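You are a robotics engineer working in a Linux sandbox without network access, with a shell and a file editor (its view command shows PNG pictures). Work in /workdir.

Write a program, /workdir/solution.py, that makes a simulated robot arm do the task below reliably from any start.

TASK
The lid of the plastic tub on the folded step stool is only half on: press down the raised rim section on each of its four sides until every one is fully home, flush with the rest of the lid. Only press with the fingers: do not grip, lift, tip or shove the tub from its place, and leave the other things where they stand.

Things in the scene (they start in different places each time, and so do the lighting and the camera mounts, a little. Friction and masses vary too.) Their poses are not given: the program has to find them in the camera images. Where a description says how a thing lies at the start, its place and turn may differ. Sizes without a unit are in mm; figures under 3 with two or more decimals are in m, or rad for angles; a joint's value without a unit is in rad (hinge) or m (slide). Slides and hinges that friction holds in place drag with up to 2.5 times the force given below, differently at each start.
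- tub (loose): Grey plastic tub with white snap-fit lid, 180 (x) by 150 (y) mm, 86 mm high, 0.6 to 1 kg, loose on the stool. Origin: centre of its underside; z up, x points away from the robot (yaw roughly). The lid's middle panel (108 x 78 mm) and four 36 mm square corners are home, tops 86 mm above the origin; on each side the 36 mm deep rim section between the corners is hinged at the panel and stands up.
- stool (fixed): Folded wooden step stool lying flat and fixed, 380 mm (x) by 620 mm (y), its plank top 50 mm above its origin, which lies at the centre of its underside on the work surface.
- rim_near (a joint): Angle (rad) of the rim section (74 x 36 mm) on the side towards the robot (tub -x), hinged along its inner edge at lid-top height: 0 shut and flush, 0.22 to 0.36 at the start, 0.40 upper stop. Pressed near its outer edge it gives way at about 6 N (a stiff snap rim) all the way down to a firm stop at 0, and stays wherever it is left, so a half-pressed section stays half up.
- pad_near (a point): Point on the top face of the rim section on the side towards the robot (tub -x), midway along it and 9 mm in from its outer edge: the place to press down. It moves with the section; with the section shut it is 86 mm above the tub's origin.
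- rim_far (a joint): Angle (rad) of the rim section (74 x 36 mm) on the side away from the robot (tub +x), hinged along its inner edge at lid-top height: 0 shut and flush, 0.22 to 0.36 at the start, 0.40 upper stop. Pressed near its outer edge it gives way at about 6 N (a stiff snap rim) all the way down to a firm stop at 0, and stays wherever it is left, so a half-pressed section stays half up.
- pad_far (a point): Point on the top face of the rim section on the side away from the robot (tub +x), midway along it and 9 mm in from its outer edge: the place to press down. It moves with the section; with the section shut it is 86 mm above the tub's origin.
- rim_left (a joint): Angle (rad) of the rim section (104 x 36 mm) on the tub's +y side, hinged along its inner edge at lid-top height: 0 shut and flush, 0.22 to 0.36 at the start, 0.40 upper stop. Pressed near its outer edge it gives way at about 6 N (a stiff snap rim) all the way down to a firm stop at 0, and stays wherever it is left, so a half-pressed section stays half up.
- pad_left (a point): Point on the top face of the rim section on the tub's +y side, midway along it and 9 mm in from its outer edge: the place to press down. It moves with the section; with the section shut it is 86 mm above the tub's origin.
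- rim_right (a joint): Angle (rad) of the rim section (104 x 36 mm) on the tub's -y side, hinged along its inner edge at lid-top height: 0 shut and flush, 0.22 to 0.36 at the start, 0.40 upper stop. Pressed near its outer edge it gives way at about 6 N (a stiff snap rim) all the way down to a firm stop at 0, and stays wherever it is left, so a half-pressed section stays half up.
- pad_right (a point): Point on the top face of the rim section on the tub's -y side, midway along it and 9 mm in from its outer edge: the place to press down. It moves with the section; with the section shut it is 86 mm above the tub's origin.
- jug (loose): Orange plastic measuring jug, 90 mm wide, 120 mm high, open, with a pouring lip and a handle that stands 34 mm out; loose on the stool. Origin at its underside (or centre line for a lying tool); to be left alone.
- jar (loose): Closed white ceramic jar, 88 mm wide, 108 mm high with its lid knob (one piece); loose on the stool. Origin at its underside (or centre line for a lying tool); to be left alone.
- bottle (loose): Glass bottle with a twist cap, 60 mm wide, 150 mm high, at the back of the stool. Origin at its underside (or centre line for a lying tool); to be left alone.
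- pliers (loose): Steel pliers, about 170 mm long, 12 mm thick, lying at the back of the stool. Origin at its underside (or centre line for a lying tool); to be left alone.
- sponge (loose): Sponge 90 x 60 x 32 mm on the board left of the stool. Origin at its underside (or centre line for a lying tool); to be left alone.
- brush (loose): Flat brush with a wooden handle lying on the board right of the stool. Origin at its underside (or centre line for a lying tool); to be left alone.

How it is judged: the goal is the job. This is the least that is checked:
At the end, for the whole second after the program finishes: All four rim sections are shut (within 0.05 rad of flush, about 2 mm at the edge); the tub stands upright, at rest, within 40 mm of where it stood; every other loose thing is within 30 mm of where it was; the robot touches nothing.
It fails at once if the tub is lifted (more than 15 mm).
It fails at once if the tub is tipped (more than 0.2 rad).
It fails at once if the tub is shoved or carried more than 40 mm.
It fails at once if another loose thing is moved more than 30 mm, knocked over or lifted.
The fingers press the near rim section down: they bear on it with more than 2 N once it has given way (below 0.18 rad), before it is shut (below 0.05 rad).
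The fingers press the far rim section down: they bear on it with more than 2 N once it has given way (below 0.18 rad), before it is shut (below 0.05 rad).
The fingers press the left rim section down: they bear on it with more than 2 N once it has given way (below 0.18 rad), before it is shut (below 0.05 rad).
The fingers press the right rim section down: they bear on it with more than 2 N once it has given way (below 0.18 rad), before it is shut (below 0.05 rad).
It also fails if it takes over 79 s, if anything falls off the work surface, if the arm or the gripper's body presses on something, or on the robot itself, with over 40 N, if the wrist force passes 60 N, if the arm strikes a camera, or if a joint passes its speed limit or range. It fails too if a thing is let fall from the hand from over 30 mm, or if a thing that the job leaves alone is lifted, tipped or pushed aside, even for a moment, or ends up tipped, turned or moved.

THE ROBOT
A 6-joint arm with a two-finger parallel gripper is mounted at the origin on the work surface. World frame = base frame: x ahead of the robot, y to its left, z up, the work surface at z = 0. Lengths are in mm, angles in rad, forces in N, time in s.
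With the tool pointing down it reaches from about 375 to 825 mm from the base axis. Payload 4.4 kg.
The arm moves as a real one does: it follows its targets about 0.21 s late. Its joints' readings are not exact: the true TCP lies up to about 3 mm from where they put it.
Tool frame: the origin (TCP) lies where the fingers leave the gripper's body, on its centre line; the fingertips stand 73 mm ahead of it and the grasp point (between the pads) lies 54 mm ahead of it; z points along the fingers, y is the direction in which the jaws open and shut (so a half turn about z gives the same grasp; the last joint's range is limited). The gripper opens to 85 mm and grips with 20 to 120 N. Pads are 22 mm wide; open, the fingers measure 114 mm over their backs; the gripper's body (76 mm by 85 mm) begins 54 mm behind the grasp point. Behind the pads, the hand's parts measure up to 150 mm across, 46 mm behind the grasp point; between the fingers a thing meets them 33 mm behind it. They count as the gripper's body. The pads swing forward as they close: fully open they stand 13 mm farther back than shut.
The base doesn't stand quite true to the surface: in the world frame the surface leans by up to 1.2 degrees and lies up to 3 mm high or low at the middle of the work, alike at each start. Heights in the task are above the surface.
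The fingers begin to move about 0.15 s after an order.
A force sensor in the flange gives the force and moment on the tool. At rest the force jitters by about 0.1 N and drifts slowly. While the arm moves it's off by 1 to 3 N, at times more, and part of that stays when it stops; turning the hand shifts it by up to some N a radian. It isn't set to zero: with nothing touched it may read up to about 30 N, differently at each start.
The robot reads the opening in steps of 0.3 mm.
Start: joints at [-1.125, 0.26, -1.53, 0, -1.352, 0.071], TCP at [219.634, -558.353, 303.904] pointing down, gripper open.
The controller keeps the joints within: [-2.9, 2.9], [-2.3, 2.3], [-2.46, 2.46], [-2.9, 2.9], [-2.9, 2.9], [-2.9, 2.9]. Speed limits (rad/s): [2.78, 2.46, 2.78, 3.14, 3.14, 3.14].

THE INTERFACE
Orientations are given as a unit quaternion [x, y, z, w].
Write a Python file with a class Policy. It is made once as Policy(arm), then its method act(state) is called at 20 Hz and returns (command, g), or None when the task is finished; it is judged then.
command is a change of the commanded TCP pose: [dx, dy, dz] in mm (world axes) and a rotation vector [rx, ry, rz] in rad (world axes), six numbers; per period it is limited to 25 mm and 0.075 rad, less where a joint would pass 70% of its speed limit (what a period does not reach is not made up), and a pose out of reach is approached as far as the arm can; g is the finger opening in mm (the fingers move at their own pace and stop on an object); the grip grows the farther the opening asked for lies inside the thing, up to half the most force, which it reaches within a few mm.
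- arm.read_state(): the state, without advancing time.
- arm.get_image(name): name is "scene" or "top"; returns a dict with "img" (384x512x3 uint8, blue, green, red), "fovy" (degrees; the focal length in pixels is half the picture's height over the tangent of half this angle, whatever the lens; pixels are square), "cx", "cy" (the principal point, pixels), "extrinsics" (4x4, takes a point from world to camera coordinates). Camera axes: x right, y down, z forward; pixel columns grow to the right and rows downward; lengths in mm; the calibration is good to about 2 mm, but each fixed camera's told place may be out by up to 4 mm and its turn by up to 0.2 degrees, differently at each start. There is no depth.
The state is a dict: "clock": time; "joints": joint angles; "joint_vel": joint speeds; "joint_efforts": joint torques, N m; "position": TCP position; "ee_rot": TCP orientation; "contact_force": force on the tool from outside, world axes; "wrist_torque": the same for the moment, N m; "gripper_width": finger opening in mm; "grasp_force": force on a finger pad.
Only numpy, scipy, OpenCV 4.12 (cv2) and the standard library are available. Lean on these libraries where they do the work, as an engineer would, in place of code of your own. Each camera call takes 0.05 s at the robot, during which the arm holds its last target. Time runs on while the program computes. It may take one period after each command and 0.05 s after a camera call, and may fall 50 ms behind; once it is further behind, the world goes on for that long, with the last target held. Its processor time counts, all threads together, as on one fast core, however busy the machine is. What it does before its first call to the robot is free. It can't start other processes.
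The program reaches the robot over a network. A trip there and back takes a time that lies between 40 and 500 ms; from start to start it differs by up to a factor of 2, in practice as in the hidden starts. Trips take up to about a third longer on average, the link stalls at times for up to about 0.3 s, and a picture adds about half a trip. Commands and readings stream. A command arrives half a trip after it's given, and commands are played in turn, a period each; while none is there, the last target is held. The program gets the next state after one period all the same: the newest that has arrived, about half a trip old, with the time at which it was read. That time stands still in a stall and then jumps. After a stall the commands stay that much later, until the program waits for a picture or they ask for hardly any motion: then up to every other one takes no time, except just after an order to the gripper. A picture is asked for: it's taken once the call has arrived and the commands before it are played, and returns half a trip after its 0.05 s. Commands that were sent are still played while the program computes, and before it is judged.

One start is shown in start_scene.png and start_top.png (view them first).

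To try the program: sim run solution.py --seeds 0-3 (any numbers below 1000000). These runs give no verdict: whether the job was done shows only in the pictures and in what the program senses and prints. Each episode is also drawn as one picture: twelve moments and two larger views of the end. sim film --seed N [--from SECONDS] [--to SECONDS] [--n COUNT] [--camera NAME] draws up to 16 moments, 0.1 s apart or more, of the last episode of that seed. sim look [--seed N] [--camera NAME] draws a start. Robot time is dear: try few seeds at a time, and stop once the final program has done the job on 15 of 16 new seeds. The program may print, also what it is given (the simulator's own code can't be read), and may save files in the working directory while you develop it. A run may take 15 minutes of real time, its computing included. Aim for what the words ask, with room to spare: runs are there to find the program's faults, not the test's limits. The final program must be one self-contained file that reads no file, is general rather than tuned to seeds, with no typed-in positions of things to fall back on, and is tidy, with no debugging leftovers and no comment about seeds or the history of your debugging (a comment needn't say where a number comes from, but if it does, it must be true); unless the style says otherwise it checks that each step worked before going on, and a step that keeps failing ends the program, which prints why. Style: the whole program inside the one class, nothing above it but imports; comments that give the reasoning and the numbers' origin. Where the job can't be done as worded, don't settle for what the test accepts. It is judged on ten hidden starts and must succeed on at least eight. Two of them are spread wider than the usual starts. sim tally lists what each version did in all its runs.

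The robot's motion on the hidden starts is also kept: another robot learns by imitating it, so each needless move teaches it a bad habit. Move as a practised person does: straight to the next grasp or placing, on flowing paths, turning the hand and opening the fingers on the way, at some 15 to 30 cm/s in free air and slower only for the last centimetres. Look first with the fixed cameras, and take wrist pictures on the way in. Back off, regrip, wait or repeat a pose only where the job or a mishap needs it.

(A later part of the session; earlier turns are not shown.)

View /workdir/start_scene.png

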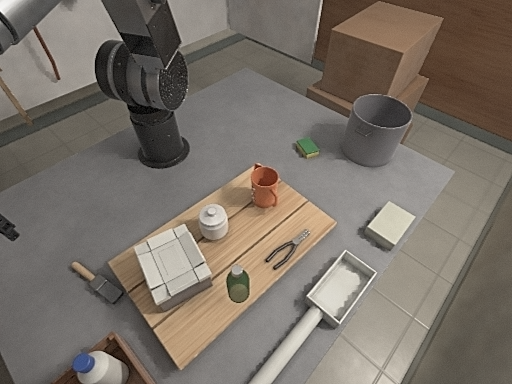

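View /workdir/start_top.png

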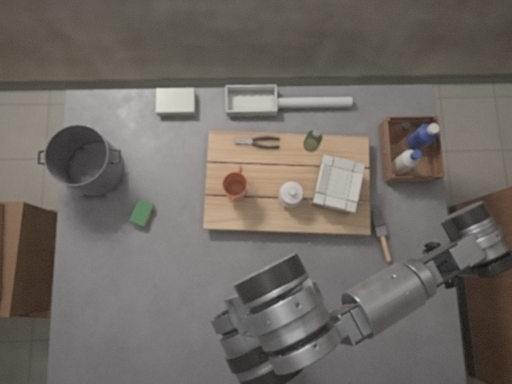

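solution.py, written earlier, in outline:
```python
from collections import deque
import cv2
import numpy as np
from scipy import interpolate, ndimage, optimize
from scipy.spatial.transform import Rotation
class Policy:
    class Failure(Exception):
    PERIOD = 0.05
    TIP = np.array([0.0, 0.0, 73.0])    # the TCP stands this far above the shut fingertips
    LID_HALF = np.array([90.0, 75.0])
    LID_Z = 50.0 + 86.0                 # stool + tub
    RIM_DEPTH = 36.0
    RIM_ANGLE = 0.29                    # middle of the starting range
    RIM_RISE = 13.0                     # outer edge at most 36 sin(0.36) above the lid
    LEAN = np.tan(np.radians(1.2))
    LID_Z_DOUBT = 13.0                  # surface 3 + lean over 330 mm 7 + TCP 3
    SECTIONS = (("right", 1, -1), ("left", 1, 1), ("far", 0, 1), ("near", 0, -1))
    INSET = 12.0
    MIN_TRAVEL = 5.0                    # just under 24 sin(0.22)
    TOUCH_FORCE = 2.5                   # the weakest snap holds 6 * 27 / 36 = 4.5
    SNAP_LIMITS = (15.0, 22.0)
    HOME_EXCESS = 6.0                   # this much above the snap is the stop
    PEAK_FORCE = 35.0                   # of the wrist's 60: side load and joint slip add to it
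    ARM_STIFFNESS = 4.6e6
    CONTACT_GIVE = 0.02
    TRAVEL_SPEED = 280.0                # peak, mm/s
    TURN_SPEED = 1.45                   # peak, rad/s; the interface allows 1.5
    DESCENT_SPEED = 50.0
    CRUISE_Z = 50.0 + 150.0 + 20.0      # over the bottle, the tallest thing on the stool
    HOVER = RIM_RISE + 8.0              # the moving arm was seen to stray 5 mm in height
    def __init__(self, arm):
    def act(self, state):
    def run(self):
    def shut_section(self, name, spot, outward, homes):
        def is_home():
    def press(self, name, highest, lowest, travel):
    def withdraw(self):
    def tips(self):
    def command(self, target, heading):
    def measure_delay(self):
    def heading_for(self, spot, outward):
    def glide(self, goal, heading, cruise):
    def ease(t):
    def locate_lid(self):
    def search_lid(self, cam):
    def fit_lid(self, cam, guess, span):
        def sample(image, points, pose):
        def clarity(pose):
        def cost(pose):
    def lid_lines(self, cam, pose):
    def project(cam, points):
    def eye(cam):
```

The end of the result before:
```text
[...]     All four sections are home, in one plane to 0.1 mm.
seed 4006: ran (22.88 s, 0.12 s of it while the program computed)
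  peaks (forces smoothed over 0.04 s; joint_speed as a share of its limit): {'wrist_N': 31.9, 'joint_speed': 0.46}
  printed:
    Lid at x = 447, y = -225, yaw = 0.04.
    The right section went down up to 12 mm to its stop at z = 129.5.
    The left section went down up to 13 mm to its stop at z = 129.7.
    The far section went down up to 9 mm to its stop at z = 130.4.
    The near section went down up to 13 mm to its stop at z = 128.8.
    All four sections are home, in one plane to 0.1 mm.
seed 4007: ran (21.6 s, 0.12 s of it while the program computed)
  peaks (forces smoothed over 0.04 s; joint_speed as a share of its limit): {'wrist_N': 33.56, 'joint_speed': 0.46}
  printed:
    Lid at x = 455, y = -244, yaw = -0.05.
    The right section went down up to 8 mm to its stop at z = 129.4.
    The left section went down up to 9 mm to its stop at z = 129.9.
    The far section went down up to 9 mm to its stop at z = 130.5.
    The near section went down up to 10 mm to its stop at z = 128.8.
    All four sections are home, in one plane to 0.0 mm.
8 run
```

```bash
cd /workdir; sim run solution.py --seeds 4008-4015 | grep -v drawn; sim tally; python3 - <<'E'
import cv2,glob,numpy as np
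for b in range(2):
    T=[]
    for s in range(4000+8*b,4008+8*b):
        im=cv2.imread(glob.glob(f'pics/film_*_{s}.png')[0])
        end=im[675:,600:][130:400,120:480]
        st=cv2.resize(im[:225,:300],(600,450),interpolation=cv2.INTER_CUBIC)[130:400,120:480]
        t=cv2.resize(np.hstack([st,end]),None,fx=1.35,fy=1.35,interpolation=cv2.INTER_CUBIC);cv2.putText(t,str(s),(5,20),0,.7,(0,255,255),2);T.append(t)
    cv2.imwrite(f'dev/e{b}.png',np.vstack([np.hstack(T[i:i+2]) for i in range(0,8,2)]))
E
```

View /workdir/dev/e0.png

View /workdir/dev/e1.png

```text
seed 4008: ran (26.42 s, 0.12 s of it while the program computed)
  peaks (forces smoothed over 0.04 s; joint_speed as a share of its limit): {'wrist_N': 32.84, 'joint_speed': 0.45}
  printed:
    Lid at x = 474, y = -128, yaw = 0.46.
    The right section went down up to 9 mm to its stop at z = 130.2.
    The left section went down up to 8 mm to its stop at z = 130.0.
    The far section went down up to 10 mm to its stop at z = 130.8.
    The near section went down up to 9 mm to its stop at z = 129.3.
    All four sections are home, in one plane to 0.0 mm.
seed 4009: ran (27.28 s, 0.12 s of it while the program computed)
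  peaks (forces smoothed over 0.04 s; joint_speed as a share of its limit): {'wrist_N': 31.18, 'joint_speed': 0.49}
  printed:
    Lid at x = 490, y = 174, yaw = -0.21.
    The right section went down up to 8 mm to its stop at z = 130.4.
    The left section went down up to 10 mm to its stop at z = 130.9.
    The far section went down up to 10 mm to its stop at z = 131.2.
    The near section went down up to 9 mm to its stop at z = 130.0.
    All four sections are home, in one plane to 0.0 mm.
seed 4010: ran (25.14 s, 0.12 s of it while the program computed)
  peaks (forces smoothed over 0.04 s; joint_speed as a share of its limit): {'wrist_N': 33.42, 'joint_speed': 0.47}
  printed:
    Lid at x = 524, y = -130, yaw = 0.10.
    The right section went down up to 9 mm to its stop at z = 130.5.
    The left section went down up to 10 mm to its stop at z = 130.8.
    The far section went down up to 10 mm to its stop at z = 131.5.
    The near section went down up to 9 mm to its stop at z = 129.8.
    All four sections are home, in one plane to 0.0 mm.
seed 4011: ran (23.78 s, 0.13 s of it while the program computed)
  peaks (forces smoothed over 0.04 s; joint_speed as a share of its limit): {'wrist_N': 31.35, 'joint_speed': 0.46}
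  printed:
    Lid at x = 444, y = -222, yaw = -0.01.
    The right section went down up to 11 mm to its stop at z = 129.4.
    The left section went down up to 11 mm to its stop at z = 129.7.
    The far section went down up to 11 mm to its stop at z = 130.3.
    The near section went down up to 7 mm to its stop at z = 128.8.
    All four sections are home, in one plane to 0.2 mm.
seed 4012: ran (24.13 s, 0.12 s of it while the program computed)
  peaks (forces smoothed over 0.04 s; joint_speed as a share of its limit): {'wrist_N': 36.2, 'joint_speed': 0.47}
  printed:
    Lid at x = 524, y = -152, yaw = 0.02.
    The right section went down up to 10 mm to its stop at z = 130.5.
    The left section went down up to 8 mm to its stop at z = 130.8.
    The far section went down up to 9 mm to its stop at z = 131.3.
    The near section went down up to 6 mm to its stop at z = 129.8.
    All four sections are home, in one plane to 0.2 mm.
seed 4013: ran (25.91 s, 0.13 s of it while the program computed)
  peaks (forces smoothed over 0.04 s; joint_speed as a share of its limit): {'wrist_N': 32.14, 'joint_speed': 0.48}
  printed:
    Lid at x = 461, y = 281, yaw = 0.31.
    The right section went down up to 9 mm to its stop at z = 130.4.
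    The left section went down up to 8 mm to its stop at z = 130.2.
    The far section went down up to 10 mm to its stop at z = 131.1.
    The near section went down up to 9 mm to its stop at z = 129.6.
    All four sections are home, in one plane to 0.0 mm.
seed 4014: ran (26.01 s, 0.12 s of it while the program computed)
  peaks (forces smoothed over 0.04 s; joint_speed as a share of its limit): {'wrist_N': 32.99, 'joint_speed': 0.48}
  printed:
    Lid at x = 548, y = -47, yaw = -0.29.
    The right section went down up to 10 mm to its stop at z = 130.8.
    The left section went down up to 9 mm to its stop at z = 131.4.
    The far section went down up to 13 mm to its stop at z = 131.7.
    The near section went down up to 8 mm to its stop at z = 130.4.
    All four sections are home, in one plane to 0.1 mm.
seed 4015: ran (22.77 s, 0.14 s of it while the program computed)
  peaks (forces smoothed over 0.04 s; joint_speed as a share of its limit): {'wrist_N': 32.54, 'joint_speed': 0.46}
  printed:
    Lid at x = 450, y = -260, yaw = 0.05.
    The right section went down up to 8 mm to its stop at z = 129.5.
    The left section went down up to 11 mm to its stop at z = 129.7.
    The far section went down up to 9 mm to its stop at z = 130.5.
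    The near section went down up to 9 mm to its stop at z = 128.8.
    All four sections are home, in one plane to 0.0 mm.
8 run
version 1, dev/capture.py: 4 runs, on seeds 0-3; peak wrist force 0 N, highest fall 0 mm, largest shift of a thing to be left alone 0 mm
version 2, dev/probe.py: 1 runs, on seeds 3; peak wrist force 54 N, highest fall 0 mm, largest shift of a thing to be left alone 2 mm
version 3, dev/logged.py: 2 runs, on seeds 1-2; peak wrist force 44 N, highest fall 0 mm, largest shift of a thing to be left alone 2 mm
version 4, dev/logged.py: 3 runs, on seeds 10-12; peak wrist force 38 N, highest fall 0 mm, largest shift of a thing to be left alone 6 mm
version 5, dev/retry.py: 1 runs, on seeds 20; peak wrist force 36 N, highest fall 0 mm, largest shift of a thing to be left alone 7 mm
version 6, dev/logged.py: 2 runs, on seeds 100,140; peak wrist force 35 N, highest fall 0 mm, largest shift of a thing to be left alone 4 mm
version 7, solution.py: 8 runs, on seeds 3000-3007; peak wrist force 51 N, highest fall 0 mm, largest shift of a thing to be left alone 5 mm
version 8, dev/logged.py: 1 runs, on seeds 3003; peak wrist force 51 N, highest fall 0 mm, largest shift of a thing to be left alone 5 mm
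version 9, solution.py as it stands: 17 runs, on seeds 3003,4000-4015; peak wrist force 41 N, highest fall 0 mm, largest shift of a thing to be left alone 6 mm
```

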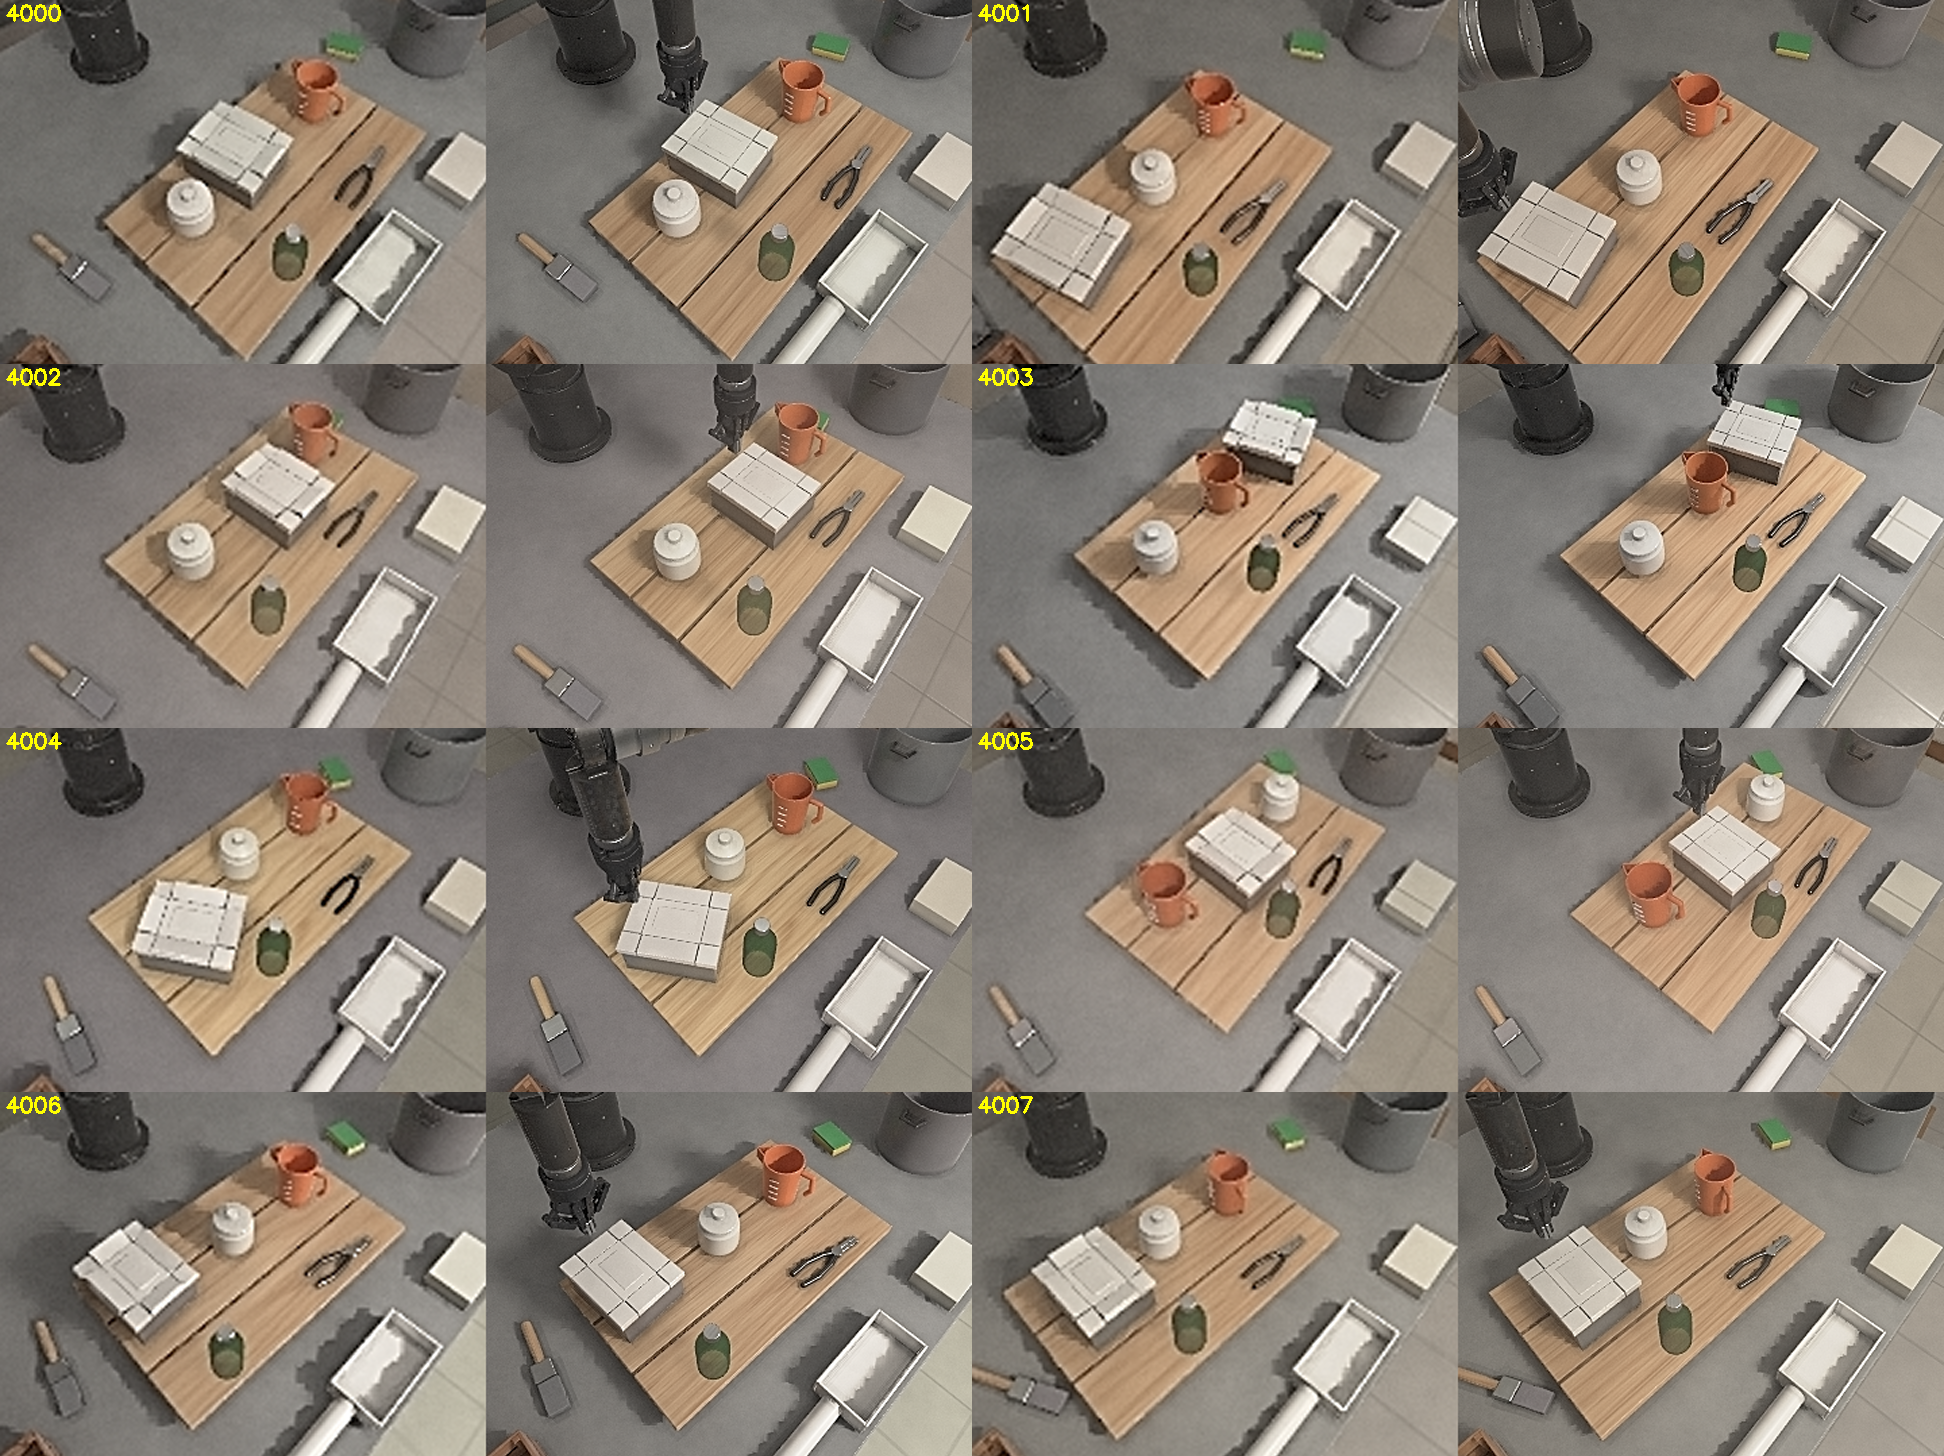

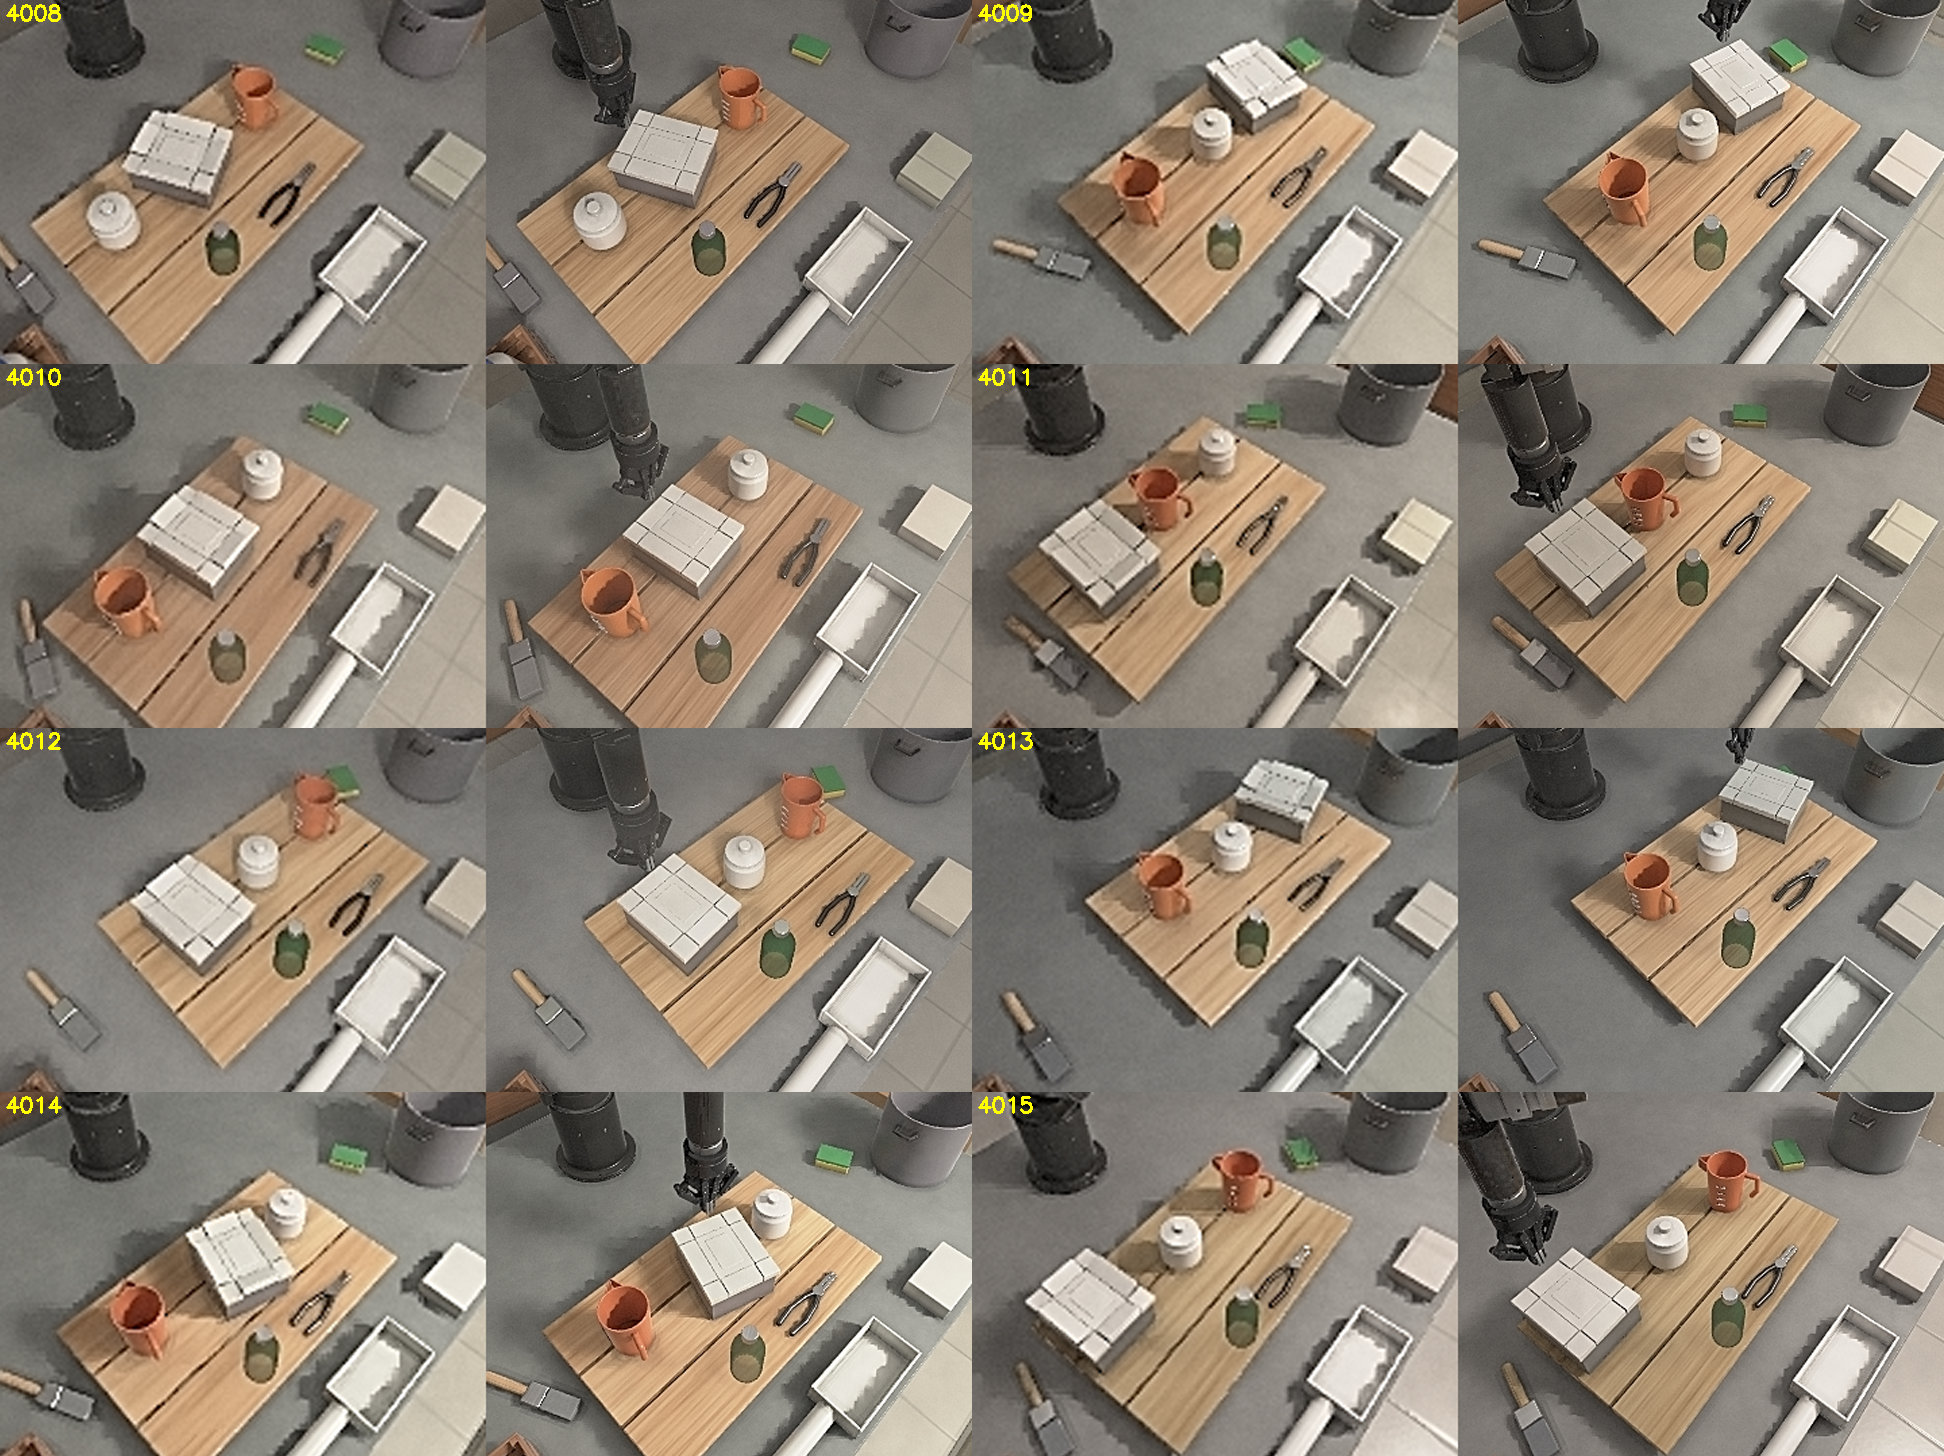

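```bash
cd /workdir; cat > dev/df.py <<'E'
import pickle,glob,subprocess,cv2,numpy as np,sys
sys.path.insert(0,'.')
from solution import Policy
v=Policy(None)
runs={10:'1799213554292638472',11:'1799213552797276931',12:'1799213553676677488',20:'1799213739860633751',3003:'1799213928867785765',140:'1799213813767029596'}
T=[]
for s,n in runs.items():
    L,sc,top=pickle.load(open(f'data/run_{n}.pkl','rb'))
    p=subprocess.run(['sim','look','--seed',str(s),'--camera','scene'],capture_output=True,text=True).stdout.split()[-1]
    a=cv2.imread(p);b=sc['img']
    ga,gb=[cv2.GaussianBlur(cv2.cvtColor(i,cv2.COLOR_BGR2GRAY).astype(np.float32),(0,0),.7) for i in(a,b)]
    gb*=np.median(ga/(gb+1e-3))
    d=np.clip(128+3*(gb-ga),0,255).astype(np.uint8)[100:370,60:400];d=cv2.resize(d,None,fx=2,fy=2);cv2.putText(d,str(s),(5,20),0,.7,255,2);T.append(d)
    C=np.array([l[0] for l in L]);c=C[C[:,2]<134];c=(c.max(0)+c.min(0))/2
    c0=dict(sc,img=a);best=max((v.fit_lid(c0,np.r_[c[:2],y],15.) for y in np.arange(-.7,.7,.1)),key=lambda r:r[1])[0]
    v.RIM_ANGLE=0;e=v.fit_lid(sc,best,9.)[0];v.RIM_ANGLE=.29
    print(s,'tub shift',np.round(e-best,3))
cv2.imwrite('dev/m.png',np.vstack([np.hstack(T[:3]),np.hstack(T[3:])]))
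E
python3 dev/df.py
```

View /workdir/dev/m.png

```text
10 tub shift [-0.942  0.171 -0.001]
11 tub shift [-4.699e+00  1.444e+00 -4.000e-03]
12 tub shift [-5.295 -1.831 -0.009]
20 tub shift [-7.036 -0.862 -0.03 ]
3003 tub shift [-3.410e+00 -4.329e+00  3.000e-03]
140 tub shift [-3.45e+00  4.23e-01  3.00e-03]
```

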